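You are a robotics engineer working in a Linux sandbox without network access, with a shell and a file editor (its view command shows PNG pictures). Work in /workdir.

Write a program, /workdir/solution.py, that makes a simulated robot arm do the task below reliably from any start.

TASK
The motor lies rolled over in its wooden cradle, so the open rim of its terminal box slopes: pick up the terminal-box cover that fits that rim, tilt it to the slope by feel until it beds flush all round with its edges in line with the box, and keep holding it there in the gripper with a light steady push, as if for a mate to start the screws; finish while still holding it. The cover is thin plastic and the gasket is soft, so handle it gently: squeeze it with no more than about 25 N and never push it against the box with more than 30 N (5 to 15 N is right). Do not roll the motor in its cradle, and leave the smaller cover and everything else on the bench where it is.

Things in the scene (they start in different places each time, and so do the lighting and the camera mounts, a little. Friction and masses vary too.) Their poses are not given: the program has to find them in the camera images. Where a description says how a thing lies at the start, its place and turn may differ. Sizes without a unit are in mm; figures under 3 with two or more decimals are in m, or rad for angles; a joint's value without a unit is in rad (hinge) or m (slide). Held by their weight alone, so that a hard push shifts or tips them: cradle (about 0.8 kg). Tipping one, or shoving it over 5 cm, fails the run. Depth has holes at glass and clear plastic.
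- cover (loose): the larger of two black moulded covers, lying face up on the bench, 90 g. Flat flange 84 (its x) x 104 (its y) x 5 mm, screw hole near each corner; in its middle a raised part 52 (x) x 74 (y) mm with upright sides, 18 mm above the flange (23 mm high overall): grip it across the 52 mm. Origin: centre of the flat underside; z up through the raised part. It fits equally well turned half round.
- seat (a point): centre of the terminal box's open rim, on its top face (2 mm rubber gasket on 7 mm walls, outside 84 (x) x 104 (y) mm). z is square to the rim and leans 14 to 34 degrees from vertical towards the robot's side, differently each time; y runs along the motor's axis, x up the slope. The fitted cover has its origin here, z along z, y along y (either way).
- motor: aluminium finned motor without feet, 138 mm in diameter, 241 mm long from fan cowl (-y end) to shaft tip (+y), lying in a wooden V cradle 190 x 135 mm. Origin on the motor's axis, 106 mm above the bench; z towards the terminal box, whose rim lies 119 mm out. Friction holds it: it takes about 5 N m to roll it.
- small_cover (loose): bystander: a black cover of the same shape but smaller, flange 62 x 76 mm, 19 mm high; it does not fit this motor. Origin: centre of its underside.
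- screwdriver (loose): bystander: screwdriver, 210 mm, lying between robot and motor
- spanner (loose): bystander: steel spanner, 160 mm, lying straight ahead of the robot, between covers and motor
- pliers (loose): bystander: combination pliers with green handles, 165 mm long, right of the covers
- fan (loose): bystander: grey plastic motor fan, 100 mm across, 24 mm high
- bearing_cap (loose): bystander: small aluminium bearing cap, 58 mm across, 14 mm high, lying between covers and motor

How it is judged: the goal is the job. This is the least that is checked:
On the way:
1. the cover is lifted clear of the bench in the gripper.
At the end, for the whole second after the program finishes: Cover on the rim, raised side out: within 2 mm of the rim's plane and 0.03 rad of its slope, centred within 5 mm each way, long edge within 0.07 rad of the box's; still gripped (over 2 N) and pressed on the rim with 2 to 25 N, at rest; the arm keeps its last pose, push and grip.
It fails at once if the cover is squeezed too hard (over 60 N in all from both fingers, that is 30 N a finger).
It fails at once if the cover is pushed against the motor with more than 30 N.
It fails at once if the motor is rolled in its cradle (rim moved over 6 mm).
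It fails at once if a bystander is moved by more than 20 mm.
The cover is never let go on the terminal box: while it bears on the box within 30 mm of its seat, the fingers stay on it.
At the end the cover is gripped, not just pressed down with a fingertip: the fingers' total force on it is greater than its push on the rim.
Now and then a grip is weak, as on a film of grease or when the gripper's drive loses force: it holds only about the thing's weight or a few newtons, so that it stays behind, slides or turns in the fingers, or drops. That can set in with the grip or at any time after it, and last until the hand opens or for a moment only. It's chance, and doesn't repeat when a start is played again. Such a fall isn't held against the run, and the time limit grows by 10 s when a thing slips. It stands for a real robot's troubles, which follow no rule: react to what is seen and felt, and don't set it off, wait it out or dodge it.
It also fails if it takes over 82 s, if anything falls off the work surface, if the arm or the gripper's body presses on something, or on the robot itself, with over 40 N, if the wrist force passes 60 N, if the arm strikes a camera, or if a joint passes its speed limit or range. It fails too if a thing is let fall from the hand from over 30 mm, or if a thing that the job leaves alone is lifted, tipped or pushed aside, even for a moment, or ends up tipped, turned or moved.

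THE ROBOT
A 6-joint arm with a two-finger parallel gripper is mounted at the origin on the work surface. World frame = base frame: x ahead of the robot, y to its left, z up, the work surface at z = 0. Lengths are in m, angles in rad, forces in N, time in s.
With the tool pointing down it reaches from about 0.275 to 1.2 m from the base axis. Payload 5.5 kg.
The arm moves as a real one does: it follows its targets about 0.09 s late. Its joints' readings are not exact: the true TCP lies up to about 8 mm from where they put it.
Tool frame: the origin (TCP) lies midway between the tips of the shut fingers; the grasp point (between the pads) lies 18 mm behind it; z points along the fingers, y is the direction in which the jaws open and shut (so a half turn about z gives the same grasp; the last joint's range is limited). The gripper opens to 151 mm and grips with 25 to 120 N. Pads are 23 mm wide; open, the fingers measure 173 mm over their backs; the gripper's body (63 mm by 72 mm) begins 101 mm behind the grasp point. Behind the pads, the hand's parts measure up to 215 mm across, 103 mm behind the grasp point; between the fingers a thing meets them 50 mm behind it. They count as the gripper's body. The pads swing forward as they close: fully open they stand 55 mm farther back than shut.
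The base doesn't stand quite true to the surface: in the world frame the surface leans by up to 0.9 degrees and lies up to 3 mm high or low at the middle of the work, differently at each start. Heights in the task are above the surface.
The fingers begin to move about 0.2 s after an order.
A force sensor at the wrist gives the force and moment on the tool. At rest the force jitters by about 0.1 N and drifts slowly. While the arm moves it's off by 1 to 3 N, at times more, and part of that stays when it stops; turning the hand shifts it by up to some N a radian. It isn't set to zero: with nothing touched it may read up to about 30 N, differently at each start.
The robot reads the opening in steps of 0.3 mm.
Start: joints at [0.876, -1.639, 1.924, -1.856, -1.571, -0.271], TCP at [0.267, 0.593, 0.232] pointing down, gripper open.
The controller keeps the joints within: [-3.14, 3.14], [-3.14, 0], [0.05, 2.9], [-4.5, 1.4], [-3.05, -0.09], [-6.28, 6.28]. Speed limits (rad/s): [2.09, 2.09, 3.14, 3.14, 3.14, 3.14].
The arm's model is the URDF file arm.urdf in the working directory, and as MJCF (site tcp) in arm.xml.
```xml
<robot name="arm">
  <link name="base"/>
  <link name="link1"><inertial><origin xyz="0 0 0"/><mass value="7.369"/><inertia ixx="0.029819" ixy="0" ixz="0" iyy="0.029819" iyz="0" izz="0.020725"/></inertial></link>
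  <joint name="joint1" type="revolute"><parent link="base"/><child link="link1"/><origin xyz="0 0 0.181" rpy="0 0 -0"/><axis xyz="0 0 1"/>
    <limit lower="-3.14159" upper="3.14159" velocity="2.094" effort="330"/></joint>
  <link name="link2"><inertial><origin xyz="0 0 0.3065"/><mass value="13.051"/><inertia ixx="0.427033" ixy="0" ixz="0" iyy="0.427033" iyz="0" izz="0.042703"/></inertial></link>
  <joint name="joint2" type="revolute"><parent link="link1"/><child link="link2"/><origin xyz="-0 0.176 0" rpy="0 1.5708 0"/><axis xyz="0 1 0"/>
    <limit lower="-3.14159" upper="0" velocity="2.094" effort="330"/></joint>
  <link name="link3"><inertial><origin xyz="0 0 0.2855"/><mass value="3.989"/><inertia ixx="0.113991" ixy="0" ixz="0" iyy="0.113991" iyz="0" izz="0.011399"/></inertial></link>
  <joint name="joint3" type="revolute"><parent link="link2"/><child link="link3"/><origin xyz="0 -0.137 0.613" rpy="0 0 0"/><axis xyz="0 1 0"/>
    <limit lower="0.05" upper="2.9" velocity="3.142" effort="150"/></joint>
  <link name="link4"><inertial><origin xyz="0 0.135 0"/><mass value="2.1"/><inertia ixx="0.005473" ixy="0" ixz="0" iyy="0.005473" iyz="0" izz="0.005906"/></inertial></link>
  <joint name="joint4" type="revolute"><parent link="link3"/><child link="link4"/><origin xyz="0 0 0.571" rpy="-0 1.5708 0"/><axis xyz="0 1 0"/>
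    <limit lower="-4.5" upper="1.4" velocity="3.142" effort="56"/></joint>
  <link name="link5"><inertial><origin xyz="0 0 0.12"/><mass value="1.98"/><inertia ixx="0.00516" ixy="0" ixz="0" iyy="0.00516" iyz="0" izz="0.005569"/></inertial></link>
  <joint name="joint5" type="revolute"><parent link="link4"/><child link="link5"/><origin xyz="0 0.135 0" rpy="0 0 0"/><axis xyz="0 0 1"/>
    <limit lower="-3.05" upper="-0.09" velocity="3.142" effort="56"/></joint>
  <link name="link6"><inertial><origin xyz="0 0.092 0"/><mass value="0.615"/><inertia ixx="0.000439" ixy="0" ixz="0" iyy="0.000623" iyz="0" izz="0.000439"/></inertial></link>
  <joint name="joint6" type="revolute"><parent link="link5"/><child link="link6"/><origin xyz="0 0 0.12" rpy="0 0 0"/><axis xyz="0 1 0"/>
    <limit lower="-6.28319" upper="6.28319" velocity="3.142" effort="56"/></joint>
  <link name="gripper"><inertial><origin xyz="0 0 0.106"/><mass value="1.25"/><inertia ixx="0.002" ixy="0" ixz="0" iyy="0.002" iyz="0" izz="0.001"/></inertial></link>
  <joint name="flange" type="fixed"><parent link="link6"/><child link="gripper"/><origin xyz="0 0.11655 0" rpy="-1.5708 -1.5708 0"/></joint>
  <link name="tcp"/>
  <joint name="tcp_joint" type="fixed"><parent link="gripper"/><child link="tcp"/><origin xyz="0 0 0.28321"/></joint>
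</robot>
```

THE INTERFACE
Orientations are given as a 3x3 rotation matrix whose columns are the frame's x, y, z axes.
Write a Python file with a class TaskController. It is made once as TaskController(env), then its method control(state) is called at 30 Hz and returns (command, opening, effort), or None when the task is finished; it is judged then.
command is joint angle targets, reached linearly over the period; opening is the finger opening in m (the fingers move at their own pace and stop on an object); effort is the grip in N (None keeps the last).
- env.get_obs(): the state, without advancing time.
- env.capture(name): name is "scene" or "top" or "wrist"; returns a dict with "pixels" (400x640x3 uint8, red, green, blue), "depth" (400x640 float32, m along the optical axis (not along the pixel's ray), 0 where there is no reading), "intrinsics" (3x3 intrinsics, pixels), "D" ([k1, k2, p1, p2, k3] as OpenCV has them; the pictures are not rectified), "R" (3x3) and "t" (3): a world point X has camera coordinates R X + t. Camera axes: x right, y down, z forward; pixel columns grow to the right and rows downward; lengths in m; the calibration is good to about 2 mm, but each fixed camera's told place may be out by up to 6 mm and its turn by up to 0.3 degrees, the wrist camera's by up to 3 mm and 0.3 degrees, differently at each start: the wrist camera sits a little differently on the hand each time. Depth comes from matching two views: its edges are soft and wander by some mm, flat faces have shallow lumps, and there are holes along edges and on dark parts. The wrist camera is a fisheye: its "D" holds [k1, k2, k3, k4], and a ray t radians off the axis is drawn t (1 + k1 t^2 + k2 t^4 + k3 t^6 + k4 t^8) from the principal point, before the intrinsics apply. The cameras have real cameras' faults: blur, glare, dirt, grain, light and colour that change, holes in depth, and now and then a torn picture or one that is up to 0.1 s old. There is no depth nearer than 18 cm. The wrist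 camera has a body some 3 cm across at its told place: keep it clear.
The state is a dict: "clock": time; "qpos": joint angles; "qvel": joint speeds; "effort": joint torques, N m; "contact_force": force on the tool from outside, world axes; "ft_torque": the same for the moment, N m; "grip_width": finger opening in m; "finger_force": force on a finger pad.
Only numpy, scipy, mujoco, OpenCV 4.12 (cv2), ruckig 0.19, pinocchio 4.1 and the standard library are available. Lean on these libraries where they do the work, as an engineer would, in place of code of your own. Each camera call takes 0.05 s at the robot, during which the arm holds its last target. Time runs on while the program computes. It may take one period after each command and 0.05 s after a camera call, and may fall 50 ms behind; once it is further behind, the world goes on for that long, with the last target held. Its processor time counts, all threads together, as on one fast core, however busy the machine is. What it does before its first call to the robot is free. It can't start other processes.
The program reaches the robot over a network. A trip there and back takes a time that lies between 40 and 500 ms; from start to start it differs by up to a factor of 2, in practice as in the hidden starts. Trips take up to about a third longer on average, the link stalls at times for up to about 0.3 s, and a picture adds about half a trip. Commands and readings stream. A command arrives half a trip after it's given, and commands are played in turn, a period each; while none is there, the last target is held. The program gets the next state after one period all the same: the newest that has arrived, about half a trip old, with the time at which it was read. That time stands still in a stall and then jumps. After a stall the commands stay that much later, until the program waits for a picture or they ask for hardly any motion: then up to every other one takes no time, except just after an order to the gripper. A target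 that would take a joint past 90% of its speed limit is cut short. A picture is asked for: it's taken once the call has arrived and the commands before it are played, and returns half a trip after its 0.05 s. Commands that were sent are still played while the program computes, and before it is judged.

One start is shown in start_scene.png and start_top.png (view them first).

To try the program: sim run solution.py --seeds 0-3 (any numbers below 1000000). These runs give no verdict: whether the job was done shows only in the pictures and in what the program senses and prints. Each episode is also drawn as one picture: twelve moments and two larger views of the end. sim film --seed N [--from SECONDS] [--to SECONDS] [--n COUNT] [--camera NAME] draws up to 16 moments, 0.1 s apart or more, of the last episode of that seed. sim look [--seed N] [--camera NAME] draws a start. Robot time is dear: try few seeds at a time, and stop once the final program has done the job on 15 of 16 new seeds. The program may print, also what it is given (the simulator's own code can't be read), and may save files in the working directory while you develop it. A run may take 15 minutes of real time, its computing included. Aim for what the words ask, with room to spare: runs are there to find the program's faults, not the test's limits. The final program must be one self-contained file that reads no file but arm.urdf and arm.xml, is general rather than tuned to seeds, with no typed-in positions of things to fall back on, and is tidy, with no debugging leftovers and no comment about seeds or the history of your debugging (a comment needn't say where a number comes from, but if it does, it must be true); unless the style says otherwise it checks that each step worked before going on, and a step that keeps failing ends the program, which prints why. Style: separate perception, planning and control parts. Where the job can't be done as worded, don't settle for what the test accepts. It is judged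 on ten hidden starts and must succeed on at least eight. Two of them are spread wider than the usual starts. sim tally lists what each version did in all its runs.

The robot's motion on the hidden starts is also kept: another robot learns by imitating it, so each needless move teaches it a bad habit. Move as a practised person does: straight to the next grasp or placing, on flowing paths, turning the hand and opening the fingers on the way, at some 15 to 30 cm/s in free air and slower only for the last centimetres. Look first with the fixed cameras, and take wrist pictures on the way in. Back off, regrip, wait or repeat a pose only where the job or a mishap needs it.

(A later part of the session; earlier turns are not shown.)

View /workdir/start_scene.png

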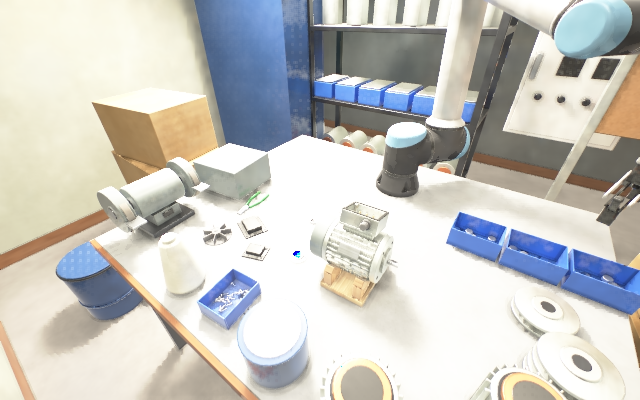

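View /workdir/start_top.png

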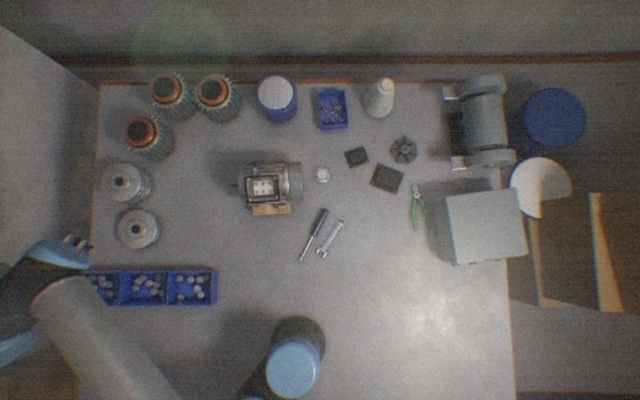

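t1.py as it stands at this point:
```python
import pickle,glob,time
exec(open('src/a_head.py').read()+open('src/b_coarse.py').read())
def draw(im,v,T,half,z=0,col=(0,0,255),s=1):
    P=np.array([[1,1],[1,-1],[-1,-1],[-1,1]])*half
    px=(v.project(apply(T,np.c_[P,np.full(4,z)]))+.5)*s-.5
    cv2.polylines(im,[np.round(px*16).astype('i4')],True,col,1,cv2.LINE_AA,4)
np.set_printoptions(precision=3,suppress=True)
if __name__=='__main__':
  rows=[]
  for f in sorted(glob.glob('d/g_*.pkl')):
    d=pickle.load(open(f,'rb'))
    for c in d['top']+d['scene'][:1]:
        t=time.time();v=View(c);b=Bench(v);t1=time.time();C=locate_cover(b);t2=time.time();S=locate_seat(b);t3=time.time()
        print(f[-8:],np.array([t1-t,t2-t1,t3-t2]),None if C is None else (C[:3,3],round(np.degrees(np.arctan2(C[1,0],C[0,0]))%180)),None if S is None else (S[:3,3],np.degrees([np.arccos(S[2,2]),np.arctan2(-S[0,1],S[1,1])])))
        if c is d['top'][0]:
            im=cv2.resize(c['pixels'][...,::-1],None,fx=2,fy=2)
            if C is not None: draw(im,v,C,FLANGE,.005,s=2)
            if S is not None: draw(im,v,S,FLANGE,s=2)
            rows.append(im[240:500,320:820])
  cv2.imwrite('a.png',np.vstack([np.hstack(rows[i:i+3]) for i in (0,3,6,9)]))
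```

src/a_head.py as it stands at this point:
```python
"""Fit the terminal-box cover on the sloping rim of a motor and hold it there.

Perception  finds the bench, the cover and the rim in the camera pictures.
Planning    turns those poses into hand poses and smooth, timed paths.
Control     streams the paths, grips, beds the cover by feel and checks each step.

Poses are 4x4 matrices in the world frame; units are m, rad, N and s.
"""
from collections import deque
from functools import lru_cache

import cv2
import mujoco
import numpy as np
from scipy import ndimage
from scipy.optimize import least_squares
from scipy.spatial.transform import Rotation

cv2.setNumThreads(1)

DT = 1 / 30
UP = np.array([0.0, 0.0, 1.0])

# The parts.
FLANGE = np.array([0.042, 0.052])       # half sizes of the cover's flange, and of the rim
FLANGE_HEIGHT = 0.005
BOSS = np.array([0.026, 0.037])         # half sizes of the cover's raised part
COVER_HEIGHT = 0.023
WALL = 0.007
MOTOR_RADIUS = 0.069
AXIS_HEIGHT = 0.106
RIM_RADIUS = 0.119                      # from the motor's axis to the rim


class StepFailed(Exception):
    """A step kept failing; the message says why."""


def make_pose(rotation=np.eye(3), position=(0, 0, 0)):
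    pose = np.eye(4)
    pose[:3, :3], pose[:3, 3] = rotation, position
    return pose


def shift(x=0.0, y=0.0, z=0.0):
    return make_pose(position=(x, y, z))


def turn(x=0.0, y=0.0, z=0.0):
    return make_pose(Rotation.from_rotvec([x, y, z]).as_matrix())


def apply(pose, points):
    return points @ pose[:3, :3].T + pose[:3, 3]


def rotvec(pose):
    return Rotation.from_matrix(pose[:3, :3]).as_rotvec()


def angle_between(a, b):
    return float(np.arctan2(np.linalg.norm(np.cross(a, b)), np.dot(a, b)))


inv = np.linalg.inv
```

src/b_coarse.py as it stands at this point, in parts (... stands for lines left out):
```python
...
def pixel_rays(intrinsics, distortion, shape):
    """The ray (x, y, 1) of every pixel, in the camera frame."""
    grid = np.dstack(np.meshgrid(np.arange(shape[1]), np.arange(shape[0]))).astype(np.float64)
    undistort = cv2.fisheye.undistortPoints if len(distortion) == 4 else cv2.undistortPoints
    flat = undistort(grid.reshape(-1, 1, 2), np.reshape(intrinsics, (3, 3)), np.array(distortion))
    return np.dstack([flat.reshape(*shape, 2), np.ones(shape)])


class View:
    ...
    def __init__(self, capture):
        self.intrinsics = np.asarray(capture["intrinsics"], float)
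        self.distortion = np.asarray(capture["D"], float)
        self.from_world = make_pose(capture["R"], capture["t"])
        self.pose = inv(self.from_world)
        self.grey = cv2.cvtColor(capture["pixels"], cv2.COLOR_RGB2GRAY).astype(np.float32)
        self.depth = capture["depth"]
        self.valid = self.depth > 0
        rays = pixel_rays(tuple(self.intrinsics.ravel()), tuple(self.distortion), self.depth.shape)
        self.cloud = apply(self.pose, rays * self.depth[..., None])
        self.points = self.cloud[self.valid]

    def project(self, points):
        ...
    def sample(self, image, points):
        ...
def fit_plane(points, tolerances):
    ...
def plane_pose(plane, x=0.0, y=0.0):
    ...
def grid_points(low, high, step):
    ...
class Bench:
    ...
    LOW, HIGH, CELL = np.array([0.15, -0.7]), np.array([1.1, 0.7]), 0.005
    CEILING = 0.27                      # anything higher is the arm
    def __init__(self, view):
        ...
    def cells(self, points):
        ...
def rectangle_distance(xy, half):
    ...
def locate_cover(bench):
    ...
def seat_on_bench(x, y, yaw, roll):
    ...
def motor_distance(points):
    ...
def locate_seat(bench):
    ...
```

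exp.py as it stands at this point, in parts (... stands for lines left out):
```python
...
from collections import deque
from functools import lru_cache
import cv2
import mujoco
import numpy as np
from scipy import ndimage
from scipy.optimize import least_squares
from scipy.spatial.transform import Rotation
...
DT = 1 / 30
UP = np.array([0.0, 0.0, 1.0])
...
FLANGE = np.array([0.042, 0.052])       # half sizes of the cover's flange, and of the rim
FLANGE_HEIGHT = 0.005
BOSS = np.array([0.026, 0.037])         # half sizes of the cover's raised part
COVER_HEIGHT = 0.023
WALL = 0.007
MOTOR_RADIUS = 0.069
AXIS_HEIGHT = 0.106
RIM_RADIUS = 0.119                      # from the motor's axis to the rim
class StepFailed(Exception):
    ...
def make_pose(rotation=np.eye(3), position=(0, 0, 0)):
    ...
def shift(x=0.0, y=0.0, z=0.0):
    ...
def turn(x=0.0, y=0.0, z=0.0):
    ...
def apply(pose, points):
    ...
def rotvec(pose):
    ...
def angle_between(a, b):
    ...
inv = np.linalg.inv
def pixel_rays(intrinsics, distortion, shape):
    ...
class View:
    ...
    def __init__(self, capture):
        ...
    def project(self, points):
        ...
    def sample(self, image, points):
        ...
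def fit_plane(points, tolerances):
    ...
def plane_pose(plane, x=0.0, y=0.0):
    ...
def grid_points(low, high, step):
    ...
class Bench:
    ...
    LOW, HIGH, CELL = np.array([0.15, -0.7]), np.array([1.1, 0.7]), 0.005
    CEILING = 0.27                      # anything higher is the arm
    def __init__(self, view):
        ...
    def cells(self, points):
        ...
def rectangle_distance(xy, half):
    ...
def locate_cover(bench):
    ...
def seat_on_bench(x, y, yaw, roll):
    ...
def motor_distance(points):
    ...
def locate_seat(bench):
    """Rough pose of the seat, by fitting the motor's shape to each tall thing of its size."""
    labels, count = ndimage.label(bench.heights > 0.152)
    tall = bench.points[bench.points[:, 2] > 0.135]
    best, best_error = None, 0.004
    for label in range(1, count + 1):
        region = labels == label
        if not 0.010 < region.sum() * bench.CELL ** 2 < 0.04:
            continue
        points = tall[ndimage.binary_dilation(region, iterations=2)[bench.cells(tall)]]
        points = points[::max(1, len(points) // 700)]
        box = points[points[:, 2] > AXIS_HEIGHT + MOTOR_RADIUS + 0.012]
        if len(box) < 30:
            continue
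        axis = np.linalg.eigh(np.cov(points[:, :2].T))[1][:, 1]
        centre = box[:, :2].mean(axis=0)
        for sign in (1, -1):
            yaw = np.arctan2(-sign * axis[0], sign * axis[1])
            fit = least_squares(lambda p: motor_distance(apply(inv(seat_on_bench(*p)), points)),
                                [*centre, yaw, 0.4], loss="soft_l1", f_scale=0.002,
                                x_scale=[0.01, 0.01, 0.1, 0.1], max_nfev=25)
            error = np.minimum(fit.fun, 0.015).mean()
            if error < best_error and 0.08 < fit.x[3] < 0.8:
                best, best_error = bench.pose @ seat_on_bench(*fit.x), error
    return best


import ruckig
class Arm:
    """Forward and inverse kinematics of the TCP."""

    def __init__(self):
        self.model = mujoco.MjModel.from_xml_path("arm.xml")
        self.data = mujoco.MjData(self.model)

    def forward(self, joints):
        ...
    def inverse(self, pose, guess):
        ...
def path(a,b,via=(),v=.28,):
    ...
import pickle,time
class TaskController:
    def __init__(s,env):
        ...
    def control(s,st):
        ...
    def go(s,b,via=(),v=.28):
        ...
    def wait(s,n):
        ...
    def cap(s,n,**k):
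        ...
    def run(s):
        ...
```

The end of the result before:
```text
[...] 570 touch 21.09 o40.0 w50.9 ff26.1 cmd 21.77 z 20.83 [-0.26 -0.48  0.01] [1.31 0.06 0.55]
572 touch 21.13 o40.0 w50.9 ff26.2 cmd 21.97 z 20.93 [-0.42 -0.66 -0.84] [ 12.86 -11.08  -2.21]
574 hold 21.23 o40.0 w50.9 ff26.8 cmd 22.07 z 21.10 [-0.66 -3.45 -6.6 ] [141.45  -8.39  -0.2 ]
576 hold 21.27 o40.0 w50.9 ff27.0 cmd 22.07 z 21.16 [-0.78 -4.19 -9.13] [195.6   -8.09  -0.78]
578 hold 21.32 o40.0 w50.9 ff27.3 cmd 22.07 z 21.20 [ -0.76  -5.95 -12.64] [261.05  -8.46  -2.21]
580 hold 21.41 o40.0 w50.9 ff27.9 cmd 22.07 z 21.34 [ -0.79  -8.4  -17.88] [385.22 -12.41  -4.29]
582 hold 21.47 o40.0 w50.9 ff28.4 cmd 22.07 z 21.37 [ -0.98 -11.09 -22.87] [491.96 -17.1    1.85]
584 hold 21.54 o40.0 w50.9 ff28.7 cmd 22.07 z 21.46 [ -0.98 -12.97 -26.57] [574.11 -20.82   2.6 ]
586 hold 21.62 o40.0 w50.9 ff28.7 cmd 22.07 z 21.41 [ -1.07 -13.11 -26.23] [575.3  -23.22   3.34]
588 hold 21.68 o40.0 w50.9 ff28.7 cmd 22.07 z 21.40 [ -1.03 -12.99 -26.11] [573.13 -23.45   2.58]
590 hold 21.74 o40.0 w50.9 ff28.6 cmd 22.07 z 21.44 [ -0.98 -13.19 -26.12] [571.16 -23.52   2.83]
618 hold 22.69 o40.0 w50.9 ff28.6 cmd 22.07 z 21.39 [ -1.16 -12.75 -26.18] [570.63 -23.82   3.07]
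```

```bash
cd /workdir; cat > src/c_fine.py <<'E'
def dominant_plane(points, max_slope, tolerance=0.0015):
    """The plane that most of the points lie on (RANSAC), or None."""
    if len(points) < 100:
        return None
    points = points[::max(1, len(points) // 1200)]
    design = np.c_[points[:, :2], np.ones(len(points))]
    triples = np.random.default_rng(0).integers(len(points), size=(200, 3))
    planes = (np.linalg.pinv(design[triples]) @ points[triples, 2:])[..., 0]
    support = np.abs(planes @ design.T - points[:, 2]) < tolerance
    best = np.argmax(support.sum(axis=1) * (np.hypot(planes[:, 0], planes[:, 1]) < max_slope))
    return fit_plane(points[support[best]], (np.inf,))


class Face:
    """A flat face of a part: a rectangle, or a rectangular ring, at some height in the part."""

    def __init__(self, height, outer, inner=None):
        self.height, self.outer, self.inner = height, outer, inner

    def distance(self, xy):
        distance = rectangle_distance(xy, self.outer)
        if self.inner is None:
            return distance
        return np.maximum(distance, -rectangle_distance(xy, self.inner))


COVER_FACES = (Face(COVER_HEIGHT, BOSS), Face(FLANGE_HEIGHT, FLANGE, BOSS))
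RIM_FACES = (Face(0.0, FLANGE, FLANGE - WALL),)


def match_outline(view, pose, faces, reach, yaws, step):
    """Slide and turn the pose in its own plane until its faces best match the depth picture."""
    half = np.ceil((FLANGE + 0.012) / step) * step
    margin = round(reach / step) * step
    grid = grid_points(-half - margin, half + margin + step / 2, step)
    patch = grid_points(-half, half + step / 2, step)
    heights = apply(inv(pose), view.cloud)[..., 2]
    evidence = []
    for face in faces:
        rise = heights - face.height
        on_face = view.valid * ((np.abs(rise) < 0.0025) * 1.0 - (rise < -0.0025))
        evidence.append(np.nan_to_num(view.sample(on_face.astype(np.float32),
                                                  apply(pose, grid + UP * face.height))))
    best_score, best = -np.inf, pose
    for yaw in yaws:
        xy, scores = apply(turn(z=-yaw), patch)[..., :2], 0
        for face, seen in zip(faces, evidence):
            distance = face.distance(xy)
            template = -np.tanh(distance / 0.0015) * np.exp(-(distance / 0.006) ** 2)
            scores = scores + cv2.matchTemplate(seen, template.astype(np.float32), cv2.TM_CCORR)
        _, score, _, corner = cv2.minMaxLoc(scores)
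        if score > best_score:
            best_score, best = score, pose @ shift(*(np.array(corner) * step - margin)) @ turn(z=yaw)
    return best


def face_points(points, pose, faces):
    """Points seen well inside the faces, in the part's frame, with each face's height taken off."""
    local = apply(inv(pose), points)
    return [local[(face.distance(local[:, :2]) < -0.002) & (np.abs(local[:, 2] - face.height) < 0.012)]
            - UP * face.height for face in faces]


def fit_faces(view, pose, faces):
    """Full pose of a part whose plane is about right; None unless its faces are truly seen there."""
    points = view.points[np.linalg.norm(view.points - pose[:3, 3], axis=1) < 0.11]
    for reach, yaws, step in ((0.028, np.arange(-0.2, 0.21, 0.025), 0.002),
                              (0.003, np.arange(-0.024, 0.025, 0.006), 0.0007)):
        pose = match_outline(view, pose, faces, reach, yaws, step)
        seen = np.vstack(face_points(points, pose, faces))
        if len(seen) < 250:
            return None
        pose = pose @ plane_pose(fit_plane(seen, (0.004, 0.002, 0.0012)))
    for seen in face_points(points, pose, faces):
        flat = seen[np.abs(seen[:, 2]) < 0.0015]
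        if len(flat) < max(120, 0.75 * len(seen)) or np.any(flat[:, :2].std(axis=0) < 0.009):
            return None
    return pose


def measure_cover(view, guess):
    """Pose of the cover from a wrist picture, or None if it is not near the guess."""
    local = apply(inv(guess), view.points)
    local = local[(rectangle_distance(local[:, :2], BOSS) < 0)
                  & (np.abs(local[:, 2] - COVER_HEIGHT) < 0.03)]
    plane = dominant_plane(local, max_slope=0.7)
    if plane is None:
        return None
    return fit_faces(view, guess @ plane_pose(plane) @ shift(z=-COVER_HEIGHT), COVER_FACES)


def measure_seat(view, guess):
    """Pose of the seat from a wrist picture, or None if the rim is not near the guess."""
    local = apply(inv(guess), view.points)
    local = local[(rectangle_distance(local[:, :2], FLANGE) < 0.02) & (np.abs(local[:, 2]) < 0.025)]
    if len(local) == 0:
        return None
    plane = dominant_plane(local[local[:, 2] > np.percentile(local[:, 2], 90) - 0.014], max_slope=0.2)
    return None if plane is None else fit_faces(view, guess @ plane_pose(plane), RIM_FACES)


E
cat > t2.py <<'E'
from t1 import *
exec(open('src/c_fine.py').read())
np.set_printoptions(precision=2,suppress=True,linewidth=200)
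G=make_pose(np.array([[0,1,0],[1,0,0],[0,0,-1.]]))
def pv(T): return None if T is None else np.r_[T[:3,3],rotvec(T)]*1e3
def rect(v,T,z=0):
    g=grid_points([-.06,-.07],[.06,.07],.0004)[::-1]+UP*z
    im=np.nan_to_num(v.sample(v.grey,apply(T,g)));im=np.clip(im/np.percentile(im,97),0,1)**.6*255
    im=cv2.cvtColor(im.astype('u1'),8);cv2.rectangle(im,(45,44),(255,304),(0,0,255));return im
if __name__=='__main__':
  rows=[]
  for f in sorted(glob.glob('d/e_*.pkl')):
    d=pickle.load(open(f,'rb'));K=d['caps'];r=[];print(f)
    v=View(K[1]['c']);t=time.time();C=measure_cover(v,K[1]['C']);print('cover',pv(inv(K[1]['C'])@C),time.time()-t);r.append(rect(v,C,.005))
    print(' expected in hand',pv(inv(K[2]['T']@G)@C))
    for i in range(2,7):
        v=View(K[i]['c']);T=K[i]['T']@G;H=measure_cover(v,T@shift(z=-.005));print(i,'hand',None if H is None else pv(inv(T)@H))
        if i==3:r.append(rect(v,H,.005))
        if i in(3,4):
            S=measure_seat(v,K[i]['S']);print('   seat',None if S is None else pv(inv(K[i]['S'])@S))
            if S is not None:r.append(rect(v,S))
            else: r.append(r[0]*0)
            if i==3:S3=S
        if i==6: print('   final cover in seat',pv(inv(S3)@H), 'cmd', pv(inv(S3)@H)[2])
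    rows.append(np.hstack(r))
  cv2.imwrite('a.png',np.vstack(rows))
E
OMP_NUM_THREADS=1 python t2.py
```

View /workdir/a.png

```text
d/e_2061.pkl
cover [-7.52 -9.59 -6.24 -9.97  8.81  5.99] 0.20409727096557617
 expected in hand [-7.72  0.81 -5.31 -9.93  8.86 -3.84]
2 hand [ 1.11  1.16 -5.5  -6.38 10.18  1.  ]
3 hand [ 0.41  1.15 -5.88 -7.07  9.49  0.01]
   seat [-14.7   -5.3   -0.88  -3.87  -4.86  -6.  ]
4 hand [ 0.32  1.09 -5.91 -6.32 10.56  1.  ]
   seat [-14.72  -5.32  -0.87   0.49  -5.95   0.99]
5 hand [ 0.45  1.11 -5.88 -7.07  8.95 -1.  ]
6 hand [ 1.15  1.19 -5.12 -5.57  5.2   1.01]
   final cover in seat [15.81  6.59  0.21 -1.71 10.04  7.04] cmd 0.21135581122062874
d/e_24502.pkl
cover [ 3.91  8.25 -7.92 11.52  4.17 13.  ] 0.18802976608276367
 expected in hand [ 3.82  1.19 -5.27 11.55  4.08 -2.6 ]
2 hand [ 0.62  0.95 -5.2  13.23  3.53  6.  ]
3 hand [-0.07  0.89 -5.62 13.37  4.49  1.  ]
   seat [-11.3    4.    -5.21   5.31   1.9   12.  ]
4 hand [-0.06  0.98 -5.63 13.26  3.45  6.01]
   seat [-12.     3.3   -4.72   3.38   2.75  -0.  ]
5 hand [-0.03  0.99 -5.61 14.    4.05  0.02]
6 hand [ 0.62  1.39 -4.68  4.68  2.25  6.  ]
   final cover in seat [11.89 -2.75  0.07 -0.62  0.34 -6.01] cmd 0.06769017593243748
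d/e_27407.pkl
cover [ -7.05  -8.69  -3.02  -7.13  14.11 -18.95] 0.18166112899780273
 expected in hand [-6.81  0.11 -5.29 -7.23 14.06 -5.12]
2 hand [ 0.93  1.82 -5.27 -7.5  13.03  7.02]
3 hand [ 0.39  1.8  -5.66 -6.63 12.37 -0.01]
   seat [-12.71  -7.33   0.4   16.78  14.89  36.99]
4 hand [ 0.25  1.19 -5.72 -5.71 13.96  0.02]
   seat [-12.67  -6.73   0.88  12.86  13.89  37.97]
5 hand [ 0.4   1.8  -5.67 -6.   13.64 11.98]
6 hand [ 0.38  1.57 -5.08 13.72 12.94 -1.01]
   final cover in seat [ 13.4    8.41   0.67  -2.82  -2.22 -38.  ] cmd 0.6708105268017767
d/e_7242.pkl
cover [-4.3  -8.1   0.69 -0.37 13.45 30.97] 0.1770493984222412
 expected in hand [-4.57  1.01 -5.24 -0.25 13.45 13.69]
2 hand [-1.52  1.34 -5.37 -0.04 12.26 25.01]
3 hand [-2.28  1.32 -5.84  1.29 12.74 19.  ]
   seat [ -7.29 -12.    -1.66   7.01  17.35  12.  ]
4 hand [-2.25  1.27 -5.87  0.74 14.55 18.99]
   seat [ -7.29 -11.3   -1.63   0.73  17.61  11.97]
5 hand [-2.3   1.32 -5.83  0.81 13.9  13.  ]
6 hand [-2.4   1.41 -4.95  4.03 17.68 13.01]
   final cover in seat [ 5.07 13.35 -0.5  -2.99  0.35  0.98] cmd -0.49844268204914804
```

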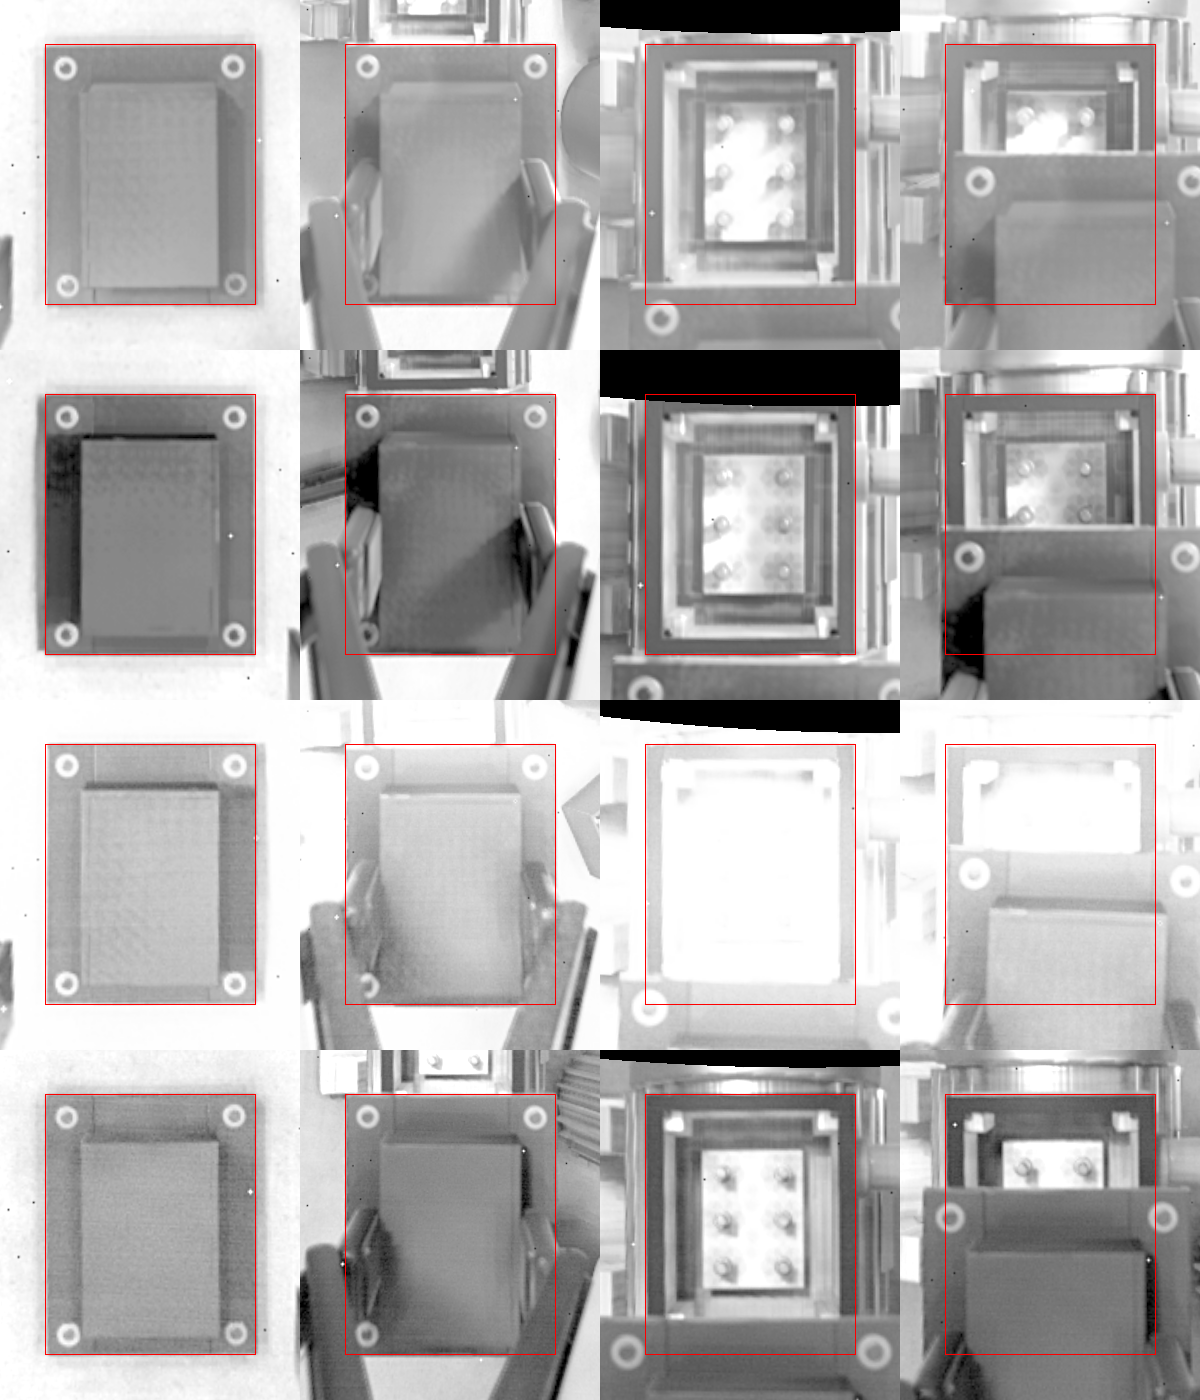

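```bash
cd /workdir; python - <<'E'
s=open('src/a_head.py').read()
s=s.replace("import numpy as np\nfrom scipy import ndimage\n","import numpy as np\nimport ruckig\nfrom scipy import ndimage\nfrom scipy.interpolate import BPoly, CubicSpline\n")
open('src/a_head.py','w').write(s)
s=open('src/c_fine.py').read()
a=s.index('def match_outline');b=s.index('def face_points')
s=s[:a]+'''def face_evidence(view, pose, face, points):
    """At points of the pose's plane: 1 where the face is seen, -1 where the camera sees past it,
    0 where it is hidden or there is no depth."""
    rise = view.cloud @ pose[:3, 2].astype(np.float32) - np.float32(pose[:3, 3] @ pose[:3, 2] + face.height)
    evidence = view.valid * ((np.abs(rise) < 0.0025).astype(np.float32) - (rise < -0.0025))
    return np.nan_to_num(view.sample(evidence, apply(pose, points + UP * face.height)))


@lru_cache(maxsize=None)
def face_template(face, yaw, step):
    """Weights that reward seeing the face just inside its edges, and nothing just outside."""
    distance = face.distance(apply(turn(z=-yaw), centred_grid(0, step))[..., :2])
    return (-np.tanh(distance / 0.0015) * np.exp(-(distance / 0.006) ** 2)).astype(np.float32)


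def centred_grid(extra_cells, step):
    half = (np.ceil((FLANGE + 0.012) / step) + extra_cells) * step
    return grid_points(-half, half + step / 2, step)


def match_outline(view, pose, faces, cells, step, yaws):
    """Slide and turn the pose in its own plane until its faces best match the depth picture."""
    evidence = [face_evidence(view, pose, face, centred_grid(cells, step)) for face in faces]
    scores = np.array([sum(cv2.matchTemplate(seen, face_template(face, yaw, step), cv2.TM_CCORR)
                           for face, seen in zip(faces, evidence)) for yaw in yaws])
    best_yaw, row, column = np.unravel_index(np.argmax(scores), scores.shape)
    return pose @ shift((column - cells) * step, (row - cells) * step) @ turn(z=yaws[best_yaw])


'''+s[b:]
a=s.index('def fit_faces');b=s.index('def measure_cover')
s=s[:a]+'''def fit_faces(view, pose, faces):
    """Full pose of a part whose plane is about right; None unless its faces are truly seen there."""
    points = view.points_near(pose, 0.11)
    for search in OUTLINE_SEARCHES:
        pose = match_outline(view, pose, faces, *search)
        seen = np.vstack(face_points(points, pose, faces))
        if len(seen) < 250:
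            return None
        pose = pose @ plane_pose(fit_plane(seen, (0.004, 0.002, 0.0012)))
    grid = centred_grid(0, 0.002)
    for face in faces:
        evidence = face_evidence(view, pose, face, grid)[face.distance(grid[..., :2]) < -0.002]
        if np.mean(evidence > 0.5) < 0.15 or np.sum(evidence < -0.5) > 0.15 * np.sum(evidence > 0.5):
            return None
    return pose


'''+s[b:]
s=s.replace("RIM_FACES = (Face(0.0, FLANGE, FLANGE - WALL),)\n","""RIM_FACES = (Face(0.0, FLANGE, FLANGE - WALL),)
# Coarse, then fine: cells searched each way, cell size, turns tried.
OUTLINE_SEARCHES = ((17, 0.002, np.linspace(-0.21, 0.21, 15)), (4, 0.0008, np.linspace(-0.024, 0.024, 9)))
""")
s=s.replace("local = apply(inv(guess), view.points)","local = apply(inv(guess), view.points_near(guess, 0.11))")
s=s.replace("FLANGE) < 0.02) & (np.abs(local[:, 2]) < 0.025)]","FLANGE) < 0.025) & (np.abs(local[:, 2]) < 0.025)]")
open('src/c_fine.py','w').write(s)
s=open('src/b_coarse.py').read()
s=s.replace("""        self.cloud = apply(self.pose, rays * self.depth[..., None])
        self.points = self.cloud[self.valid]
""","""        self.cloud = cv2.transform(rays * self.depth[..., None], self.pose[:3])
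        self.points = self.cloud[self.valid]

    def points_near(self, pose, radius):
        offsets = self.points - pose[:3, 3].astype(np.float32)
        return self.points[np.einsum("ij,ij->i", offsets, offsets) < radius ** 2].astype(float)
""").replace("np.ones(shape)])","np.ones(shape)]).astype(np.float32)").replace("points = view.points\n","points = view.points.astype(float)\n")
open('src/b_coarse.py','w').write(s)
E
OMP_NUM_THREADS=1 python t2.py | grep -E "^cover|seat"
cat > src/d_plan.py <<'E'
# ------------------------------------------------------------------ planning

# The hand facing a part: fingers down its z axis, jaws across its x axis, camera on its +y side.
FACING = make_pose(np.array([[0, 1, 0], [1, 0, 0], [0, 0, -1.0]]))
WRIST = np.array([0, 0, -0.39976])      # where the last two joint axes meet, in the tool frame
GRASP_HEIGHT = 0.006                    # of the TCP over the cover's underside; the tips clear the flange
LOOK_HEIGHT = 0.10                      # of the TCP over the cover, for the picture before the grasp
RIM_IN_VIEW = np.array([0.088, 0, 0.13])  # where the camera sees the whole rim past the held cover
# Outer points of the finger linkages and of the camera, in the tool frame.
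HAND_OUTLINE = np.array([[x, y, z] for x in (-0.025, 0.025) for y, z in
                         ((-0.06, -0.05), (0.06, -0.05), (-0.09, -0.1), (0.09, -0.1))]
                        + [[x, y, -0.2] for x in (0.07, 0.115) for y in (-0.02, 0.03)])


class Arm:
    """Forward and inverse kinematics of the TCP."""

    def __init__(self):
        self.model = mujoco.MjModel.from_xml_path("arm.xml")
        self.data = mujoco.MjData(self.model)

    def forward(self, joints):
        self.data.qpos[:] = joints
        mujoco.mj_kinematics(self.model, self.data)
        return make_pose(self.data.site_xmat[0].reshape(3, 3), self.data.site_xpos[0])

    def inverse(self, pose, guess):
        joints, jacobian = np.array(guess, float), np.zeros((6, 6))
        low, high = self.model.jnt_range.T
        for _ in range(40):
            now = self.forward(joints)
            error = np.r_[pose[:3, 3] - now[:3, 3], rotvec(pose @ inv(now))]
            if np.abs(error).max() < 1e-6 and np.all((joints > low + 0.02) & (joints < high - 0.02)):
                return joints
            mujoco.mj_comPos(self.model, self.data)
            mujoco.mj_jacSite(self.model, self.data, jacobian[:3], jacobian[3:], 0)
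            step = np.linalg.solve(jacobian.T @ jacobian + 1e-6 * np.eye(6), jacobian.T @ error)
            joints += step / max(1.0, np.abs(step).max() / 0.3)
        raise StepFailed(f"the arm cannot reach {np.round(pose[:3, 3], 3)}")


def turned_towards(part, direction):
    """The part's pose, or its twin turned half round, whichever has y nearer the direction."""
    return part if part[:3, 1] @ direction >= 0 else part @ turn(z=np.pi)


def grasp_pose(cover):
    return cover @ shift(z=GRASP_HEIGHT) @ FACING


def cover_look_pose(cover):
    return cover @ shift(z=LOOK_HEIGHT) @ FACING


def choose_grasp_side(cover, heading, bench):
    """The way round to take the cover: least turning from the heading, with room for the hand."""
    nearest = turned_towards(cover, heading)
    for side in (nearest, nearest @ turn(z=np.pi)):
        outline = apply(inv(bench.pose) @ grasp_pose(side), HAND_OUTLINE)
        if np.all(outline[:, 2] > bench.heights[bench.cells(outline)]):
            return side
    raise StepFailed("there is no room for the hand beside the cover")


def seat_look_pose(seat):
    """The hand pose for the picture of the rim: as near the slope as keeps the wrist off the base."""
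    lean = np.cross(seat[:3, 2], UP)
    for untilt in np.linspace(0, 1, 11):
        pose = make_pose((turn(*(untilt * lean)) @ seat)[:3, :3], seat[:3, 3]) @ FACING @ shift(*-RIM_IN_VIEW)
        if np.linalg.norm(apply(pose, WRIST)[:2]) > 0.31:
            break
    return pose


def bezier(points):
    return BPoly(np.array(points)[:, None, :], [0, 1])


def arch_over(start, goal, bench):
    """Control points of the lowest arch that clears the things on the bench, upright at its low end."""
    a, b = start[:3, 3], goal[:3, 3]
    fractions = (0.0, 0.7) if a[2] < b[2] else (0.3, 1.0)
    obstacles = ndimage.maximum_filter(bench.heights, size=round(0.16 / bench.CELL))
    for height in np.arange(min(a[2], b[2]) + 0.7 * abs(a[2] - b[2]), 0.5, 0.02):
        via = [np.r_[(a + f * (b - a))[:2], height] for f in fractions]
        curve = bezier([a, *via, b])(np.linspace(0, 1, 50))
        at_an_end = np.minimum(*(np.linalg.norm((curve - end)[:, :2], axis=1) for end in (a, b))) < 0.05
        if np.all(at_an_end | (curve[:, 2] > obstacles[bench.cells(curve)] + 0.04)):
            break
    return via


class Path:
    """A smooth curve of the hand, as joint angles over a length that also counts turning."""

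    TURN_LENGTH, JOINT_LENGTH = 0.2, 0.2    # m that a radian of the hand, or of a joint, counts as

    def __init__(self, arm, joints, goal, via=(), turning=(0.0, 1.0)):
        """The hand turns between the two fractions of the way given by turning."""
        start = arm.forward(joints)
        positions = bezier([start[:3, 3], *via, goal[:3, 3]])(np.linspace(0, 1, 41))
        steps = np.linalg.norm(np.diff(positions, axis=0), axis=1) + 1e-9
        share = np.clip((np.r_[0, np.cumsum(steps)] / steps.sum() - turning[0]) / np.ptp(turning), 0, 1)
        share = share ** 2 * (3 - 2 * share)
        rotation = rotvec(inv(start) @ goal)
        knots = [joints]
        for position, part in zip(positions[1:], share[1:]):
            knots.append(arm.inverse(make_pose((start @ turn(*(part * rotation)))[:3, :3], position), knots[-1]))
        lengths = np.linalg.norm([steps, self.TURN_LENGTH * np.linalg.norm(rotation) * np.diff(share),
                                  self.JOINT_LENGTH * np.abs(np.diff(knots, axis=0)).max(axis=1)], 4, axis=0)
        along = np.r_[0, np.cumsum(lengths)]
        self.length, self.joints_at = along[-1], CubicSpline(along, knots)

    def targets(self, speed, acceleration, must_stop):
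        """Joint targets, one a period; brakes on the curve once must_stop() is true."""
        timer, request, result = ruckig.Ruckig(1, DT), ruckig.InputParameter(1), ruckig.OutputParameter(1)
        request.target_position = [self.length]
        request.max_velocity, request.max_acceleration, request.max_jerk = [speed], [acceleration], [4.0]
        status = ruckig.Result.Working
        while status == ruckig.Result.Working:
            if must_stop():
                request.control_interface = ruckig.ControlInterface.Velocity
            status = timer.update(request, result)
            result.pass_to_input(request)
            yield self.joints_at(min(result.new_position[0], self.length))


E
cat > src/e_ctrl.py <<'E'
# ------------------------------------------------------------------- control

GRIP_EFFORT = 25.0
OPEN_TO_LOOK, OPEN_TO_GRASP, SHUT_ON_COVER = 0.082, 0.068, 0.040
FINGER_SPEED = 0.04
FIRM_GRIP = 15.0                        # least finger force of a sound grip
SENSOR = WRIST                          # the point the wrist moment is given about

PUSH = 10.0
STANDOFF = 0.0035                       # gap at which the cover starts to feel for the rim
CREEP_SPEED = 0.0016
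CREEP_LEAD = 0.0005                     # most the target leads the arm: the contact is some 25 N/mm stiff
PUSH_GAIN, SIDE_GAIN = 6e-5, 6e-5       # m/s per N
TILT_GAIN = 0.2                         # rad/s per m that the push acts off centre
BEDDED = 0.014                          # the cover lies flush when the push acts this near its centre


class GripTrouble(Exception):
    """The cover has left the fingers, or is not held well enough to be fitted."""


class Robot:
    """The arm, gripper and sensors. Its motions are generators that yield once a period."""

    def __init__(self, env, arm):
        self.env, self.arm = env, arm
        self.state = env.get_obs()
        self.joints = np.array(self.state["qpos"])
        self.opening = self.state["grip_width"]
        self.fresh = True
        self.wrenches = deque(maxlen=30)
        self.finger_forces = deque(maxlen=15)

    def update(self, state):
        self.fresh = state["clock"] > self.state["clock"]
        self.state = state
        if self.fresh:
            self.wrenches.append(np.r_[state["contact_force"], state["ft_torque"]])
            self.finger_forces.append(state["finger_force"])

    @property
    def target(self):
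        return self.arm.forward(self.joints)

    @property
    def hand(self):
        return self.arm.forward(self.state["qpos"])

    def wrench(self, count, skip=0):
        """Mean of the last readings of force and moment, leaving out the newest few."""
        return np.mean(list(self.wrenches)[::-1][skip:skip + count], axis=0)

    def is_empty(self):
        return self.state["grip_width"] < 2 * BOSS[0] - 0.006

    def grip_failing(self):
        return self.is_empty() or max(self.finger_forces) < FIRM_GRIP

    def aim(self, pose):
        self.joints = self.arm.inverse(pose, self.joints)

    def wait(self, seconds):
        for _ in range(round(seconds / DT)):
            yield

    def move(self, goal, via=(), turning=(0.0, 1.0), speed=0.3, acceleration=0.7, must_stop=lambda: False):
        path = Path(self.arm, self.joints, goal, via, turning)
        for self.joints in path.targets(speed, acceleration, must_stop):
            yield

    def picture(self, camera):
        return View(self.env.capture(camera))

    def look(self, measure, tries=3):
        """Let the arm settle, then take wrist pictures until measure(view) gives a result."""
        yield from self.wait(0.13)
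        for _ in range(tries):
            result = measure(self.picture("wrist"))
            if result is not None:
                return result
            yield
        return None

    def grip(self):
        """Shut the fingers gently; true once they press firmly on something as wide as the raised part."""
        for _ in range(round(2.0 / DT)):
            self.opening = max(SHUT_ON_COVER, self.opening - FINGER_SPEED * DT)
            yield
            if self.state["finger_force"] > FIRM_GRIP and abs(self.state["grip_width"] - 2 * BOSS[0]) < 0.004:
                self.opening = SHUT_ON_COVER
                return True
        return False

    def release(self):
        self.opening = OPEN_TO_LOOK
        for _ in range(round(2.0 / DT)):
            yield
            if self.state["grip_width"] > OPEN_TO_GRASP:
                return


class Bedding:
    """Lays the held cover on the rim by feel."""

    def __init__(self, robot, seat, in_hand):
        self.robot, self.seat, self.in_hand = robot, seat, in_hand
        self.zero = robot.wrench(8)

    def gap(self, hand):
        return (inv(self.seat) @ hand @ self.in_hand)[2, 3]

    def contact(self, count):
        """The rim's force on the cover and the point of the underside where it acts, in the cover's frame."""
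        wrench = self.robot.wrench(count) - self.zero
        axes = (self.robot.hand @ self.in_hand)[:3, :3]
        force = wrench[:3] @ axes
        moment = wrench[3:] @ axes + np.cross(apply(inv(self.in_hand), SENSOR), force)
        point = np.array([-moment[1], moment[0]]) / max(force[2], 2.0)
        return force, np.clip(point, -FLANGE, FLANGE)

    def touch(self):
        """Creep along the rim's normal until the cover is felt to touch; false if it never does."""
        robot, still_readings = self.robot, 0
        while not robot.grip_failing() and self.gap(robot.target) > -0.008:
            if robot.fresh and self.gap(robot.hand) < STANDOFF + 0.0002:
                still_readings += 1
            zeroed = still_readings >= 14
            if zeroed:
                self.zero = robot.wrench(min(14, still_readings - 12), skip=7)
            if self.contact(2)[0][2] > (1.5 if zeroed else 6.0):
                return True
            lead = self.gap(robot.hand) - self.gap(robot.target)
            step = np.clip(CREEP_LEAD - lead, 0, CREEP_SPEED * DT)
            robot.aim(shift(*(-step * self.seat[:3, 2])) @ robot.target)
            yield
        return False

    def bed(self):
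        """Tilt the cover about the point that bears until the push acts through its middle."""
        robot, settled = self.robot, 0
        yield from robot.wait(0.3)
        for _ in range(round(12.0 / DT)):
            if robot.grip_failing() or self.gap(robot.target) < -0.012:
                return False
            if robot.fresh:
                force, point = self.contact(4)
                good = abs(force[2] - PUSH) < 2.0 and np.abs(point).max() < BEDDED
                settled = settled + 1 if good else 0
                if settled >= 10:
                    return True
                self.give_way(force, point)
            yield
        return False

    def give_way(self, force, point):
        velocity = np.r_[SIDE_GAIN * force[:2], PUSH_GAIN * (force[2] - PUSH)]
        spin = TILT_GAIN * np.clip(force[2] / 6, 0, 1) * np.array([point[1], -point[0]])
        step = shift(*(velocity * DT)) @ shift(*point) @ turn(*(spin * DT)) @ shift(*-point)
        self.robot.aim(self.robot.target @ self.in_hand @ step @ inv(self.in_hand))


class TaskController:
    """Runs the job: survey, pick up, carry, fit; and picks up again after a failed grip."""

    def __init__(self, env):
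        arm = Arm()
        for face in COVER_FACES + RIM_FACES:
            for _, step, yaws in OUTLINE_SEARCHES:
                for yaw in yaws:
                    face_template(face, yaw, step)
        self.robot = Robot(env, arm)
        self.home = self.robot.target
        self.bench = self.seat = self.cover = self.in_hand = None
        self.steps = self.job()

    def control(self, state):
        self.robot.update(state)
        try:
            next(self.steps)
        except StopIteration:
            return None
        except StepFailed as failure:
            print(f"Stopped: {failure}.")
            return None
        return self.robot.joints, self.robot.opening, GRIP_EFFORT

    def job(self):
        self.survey()
        for _ in range(4):
            try:
                yield from self.pick_up()
                yield from self.fit()
                return
            except GripTrouble as trouble:
                print(f"Taking the cover again: {trouble}.")
                yield from self.recover()
        raise StepFailed("the grip on the cover keeps failing")

    def survey(self):
        for _ in range(4):
            self.bench = Bench(self.robot.picture("top"))
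            if self.cover is None:
                self.cover = locate_cover(self.bench)
            if self.seat is None:
                self.seat = locate_seat(self.bench)
            if self.cover is not None and self.seat is not None:
                self.seat = turned_towards(self.seat, self.seat[:3, 3] - self.cover[:3, 3])
                return
        raise StepFailed(f"the {'cover' if self.cover is None else 'motor'} is not seen on the bench")

    def travel(self, goal, **options):
        yield from self.robot.move(goal, arch_over(self.robot.target, goal, self.bench), **options)

    def pick_up(self):
        robot = self.robot
        for _ in range(3):
            guess = choose_grasp_side(self.cover, robot.target[:3, 0] + 2 * self.seat[:3, 1], self.bench)
            robot.opening = OPEN_TO_LOOK
            yield from self.travel(cover_look_pose(guess), turning=(0.0, 0.95))
            cover = yield from robot.look(lambda view: measure_cover(view, guess))
            if cover is not None:
                break
            yield from self.find_cover()
        else:
            raise StepFailed("the cover is not found lying raised side up")
        self.cover, grasp = cover, grasp_pose(cover)
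        self.in_hand = inv(grasp) @ cover
        robot.opening = OPEN_TO_GRASP
        yield from robot.move(grasp, [apply(cover, UP * h) for h in (0.07, 0.04)], (0.0, 0.7), 0.2, 0.5)
        for _ in range(2):
            if (yield from robot.grip()):
                return
            yield from robot.release()
        raise GripTrouble("the fingers did not close firmly on it")

    def check_grip(self):
        if self.robot.grip_failing():
            raise GripTrouble("it slipped out of the fingers" if self.robot.is_empty() else "the grip went weak")

    def measure_in_hand(self, view):
        hand = self.robot.target
        cover = measure_cover(view, hand @ self.in_hand)
        return None if cover is None else inv(hand) @ cover

    def measure_both(self, view):
        both = self.measure_in_hand(view), measure_seat(view, self.seat)
        return None if any(pose is None for pose in both) else both

    def fit(self):
        robot = self.robot
        yield from self.travel(seat_look_pose(self.seat), turning=(0.08, 1.0), must_stop=robot.grip_failing)
        self.check_grip()
        seen = yield from robot.look(self.measure_both)
        if seen is None:
            raise StepFailed("the rim is not seen")
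        self.in_hand, self.seat = seen
        via = [apply(self.seat @ shift(z=h) @ inv(self.in_hand), np.zeros(3)) for h in (0.07, 0.035)]
        for _ in range(3):
            bedding = Bedding(robot, self.seat, self.in_hand)
            standoff = self.seat @ shift(z=STANDOFF) @ inv(self.in_hand)
            yield from robot.move(standoff, via, (0.0, 0.75), 0.2, 0.4, robot.grip_failing)
            bedded = (yield from bedding.touch()) and (yield from bedding.bed())
            self.check_grip()
            self.in_hand = yield from robot.look(self.measure_in_hand)
            error = inv(self.seat) @ robot.hand @ self.in_hand
            print(bedded, error[:3, 3] * 1e3, rotvec(error) * 1e3, bedding.contact(8))
            return

    def recover(self):
        raise StepFailed("todo")
        yield

    def find_cover(self):
        raise StepFailed("todo")
        yield
E
cat > src/z_dev.py <<'E'


import pickle
np.set_printoptions(precision=3,suppress=True,linewidth=200)
_Base=TaskController
class TaskController(_Base):
    def __init__(s,env):
        s.log=[];s.caps=[]
        class Env:
            get_obs=staticmethod(env.get_obs)
            @staticmethod
            def capture(n):
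                c=env.capture(n);s.caps.append(dict(c=c,name=n,i=len(s.log),T=s.robot.target,seat=s.seat,cover=s.cover,in_hand=s.in_hand));return c
        super().__init__(Env)
    def control(s,st):
        r=super().control(st)
        g=s.steps;names=[]
        while g is not None and getattr(g,'gi_frame',None) is not None:
            names.append(g.gi_code.co_name);b=g.gi_frame.f_locals.get('self');g=g.gi_yieldfrom
            if isinstance(b,Bedding): s.bd=b
        bd=getattr(s,'bd',None)
        s.log.append((st,s.robot.joints.copy(),s.robot.opening,'.'.join(names[1:]),None if bd is None else (bd.zero,bd.seat,bd.in_hand)))
        if r is None:
            n='d/r_%d.pkl'%(abs(s.log[0][0]['contact_force'][0])*1e4);pickle.dump(dict(log=s.log,caps=s.caps),open(n,'wb'));print(n)
        return r
E
cat > src/z_exp.py <<'E'
_g=Robot.grip
def probe(r):
    r.opening=.058;T=r.target;yield from r.wait(1.0);z=r.wrench(8)
    for k in range(300):
        if (r.wrench(2)-z)[2]>1.5:break
        r.aim(r.target@shift(z=.0015*DT));yield
    print('tip touches flange after mm',(inv(T)@r.hand)[2,3]*1e3,'w',r.state['grip_width'])
    yield from r.move(T);return (yield from _g(r))
Robot.grip=probe
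_Dev=TaskController
class TaskController(_Dev):
    def job(s):
        yield from super().job()
        yield from s.edge()
    def edge(s):
        r=s.robot;b=s.bd
        for k in range(int(11/DT)):
            f,p=b.contact(4);t=k*DT
            want=0 if t<4 else 2.5*np.sin((t-4)*2*np.pi/3.5)
            step=shift(SIDE_GAIN*(f[0]-want)*DT*2,SIDE_GAIN*f[1]*DT,PUSH_GAIN*(f[2]-10)*DT)@shift(.042)@turn(y=.008*DT*(t<3))@shift(-.042)
            r.aim(r.target@b.in_hand@step@inv(b.in_hand));yield
E
cat src/a_head.py src/b_coarse.py src/c_fine.py src/d_plan.py src/e_ctrl.py > solution.py; cat solution.py src/z_dev.py src/z_exp.py > exp.py; sim run exp.py --seeds 2-5
```

```text
cover [ -7.42  -9.49  -6.24 -10.05   8.93   5.99] 0.15140461921691895
   seat [-14.8   -5.2   -0.88  -3.86  -4.81  -6.  ]
   seat [-14.83  -5.23  -0.85  -0.51  -5.63   5.99]
   final cover in seat [15.82  6.38  0.21 -1.73 10.02 12.04] cmd 0.21384163287792302
cover [ 3.91  8.25 -7.92 11.51  4.2  12.  ] 0.08408308029174805
   seat [-12.     4.    -5.19   5.28   1.95  12.  ]
   seat [-12.     3.2   -4.72   3.85   2.76  -0.  ]
   final cover in seat [12.69 -2.86  0.05 -0.58  0.31 -6.01] cmd 0.05330180122210815
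cover [ -7.13  -7.98  -3.03  -7.35  13.88 -23.95] 0.08135104179382324
   seat [-12.82  -7.23   0.4   16.73  14.87  35.99]
   seat [-12.75  -6.85   0.86  13.08  13.8   35.97]
   final cover in seat [ 13.61   8.24   0.67  -2.78  -2.21 -36.  ] cmd 0.6693629685714588
cover [-4.3  -8.1   0.69 -0.36 13.52 35.97] 0.08278703689575195
   seat [ -7.2  -12.    -1.68   7.59  18.13  18.  ]
   seat [ -6.82 -11.22  -1.63   0.79  17.57  23.97]
   final cover in seat [ 5.05 13.22 -0.47 -3.51 -0.34 -6.02] cmd -0.4749440909595209
seed 2: ran (45.46 s, 0.28 s of it while the program computed)
  peaks (forces smoothed over 0.04 s; joint_speed as a share of its limit): {'wrist_N': 12.05, 'joint_speed': 0.32}
  printed:
    tip touches flange after mm 7.521850177385498 w 0.057937
    False [-0.199  0.421  0.298] [-0.013 -4.196 -6.042] (array([-0.282,  0.043,  3.304]), array([ 0.012, -0.006]))
    d/r_2061.pkl
seed 3: ran (16.17 s, 0.18 s of it while the program computed)
  peaks (forces smoothed over 0.04 s; joint_speed as a share of its limit): {'wrist_N': 8.51, 'joint_speed': 0.4}
  printed:
    tip touches flange after mm 8.619136907451391 w 0.057937
    Taking the cover again: it slipped out of the fingers.
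    Stopped: todo.
    d/r_24502.pkl
seed 4: ran (18.07 s, 0.23 s of it while the program computed)
  peaks (forces smoothed over 0.04 s; joint_speed as a share of its limit): {'wrist_N': 23.24, 'joint_speed': 0.33}
  printed:
    tip touches flange after mm 4.768054771198049 w 0.057937
    Taking the cover again: the grip went weak.
    Stopped: todo.
    d/r_61792.pkl
seed 5: ran (34.74 s, 0.25 s of it while the program computed)
  peaks (forces smoothed over 0.04 s; joint_speed as a share of its limit): {'wrist_N': 10.96, 'joint_speed': 0.41}
  printed:
    tip touches flange after mm 6.357296945669351 w 0.057937
    True [ 0.71  -0.042  0.206] [-1.292 -4.766 12.085] (array([-3.237, -0.445,  9.291]), array([0.012, 0.002]))
    d/r_11140.pkl
seed 2 drawn, picture: /workdir/pics/film_20_2.png
seed 3 drawn, picture: /workdir/pics/film_20_3.png
seed 4 drawn, picture: /workdir/pics/film_20_4.png
seed 5 drawn, picture: /workdir/pics/film_20_5.png
4 run
```

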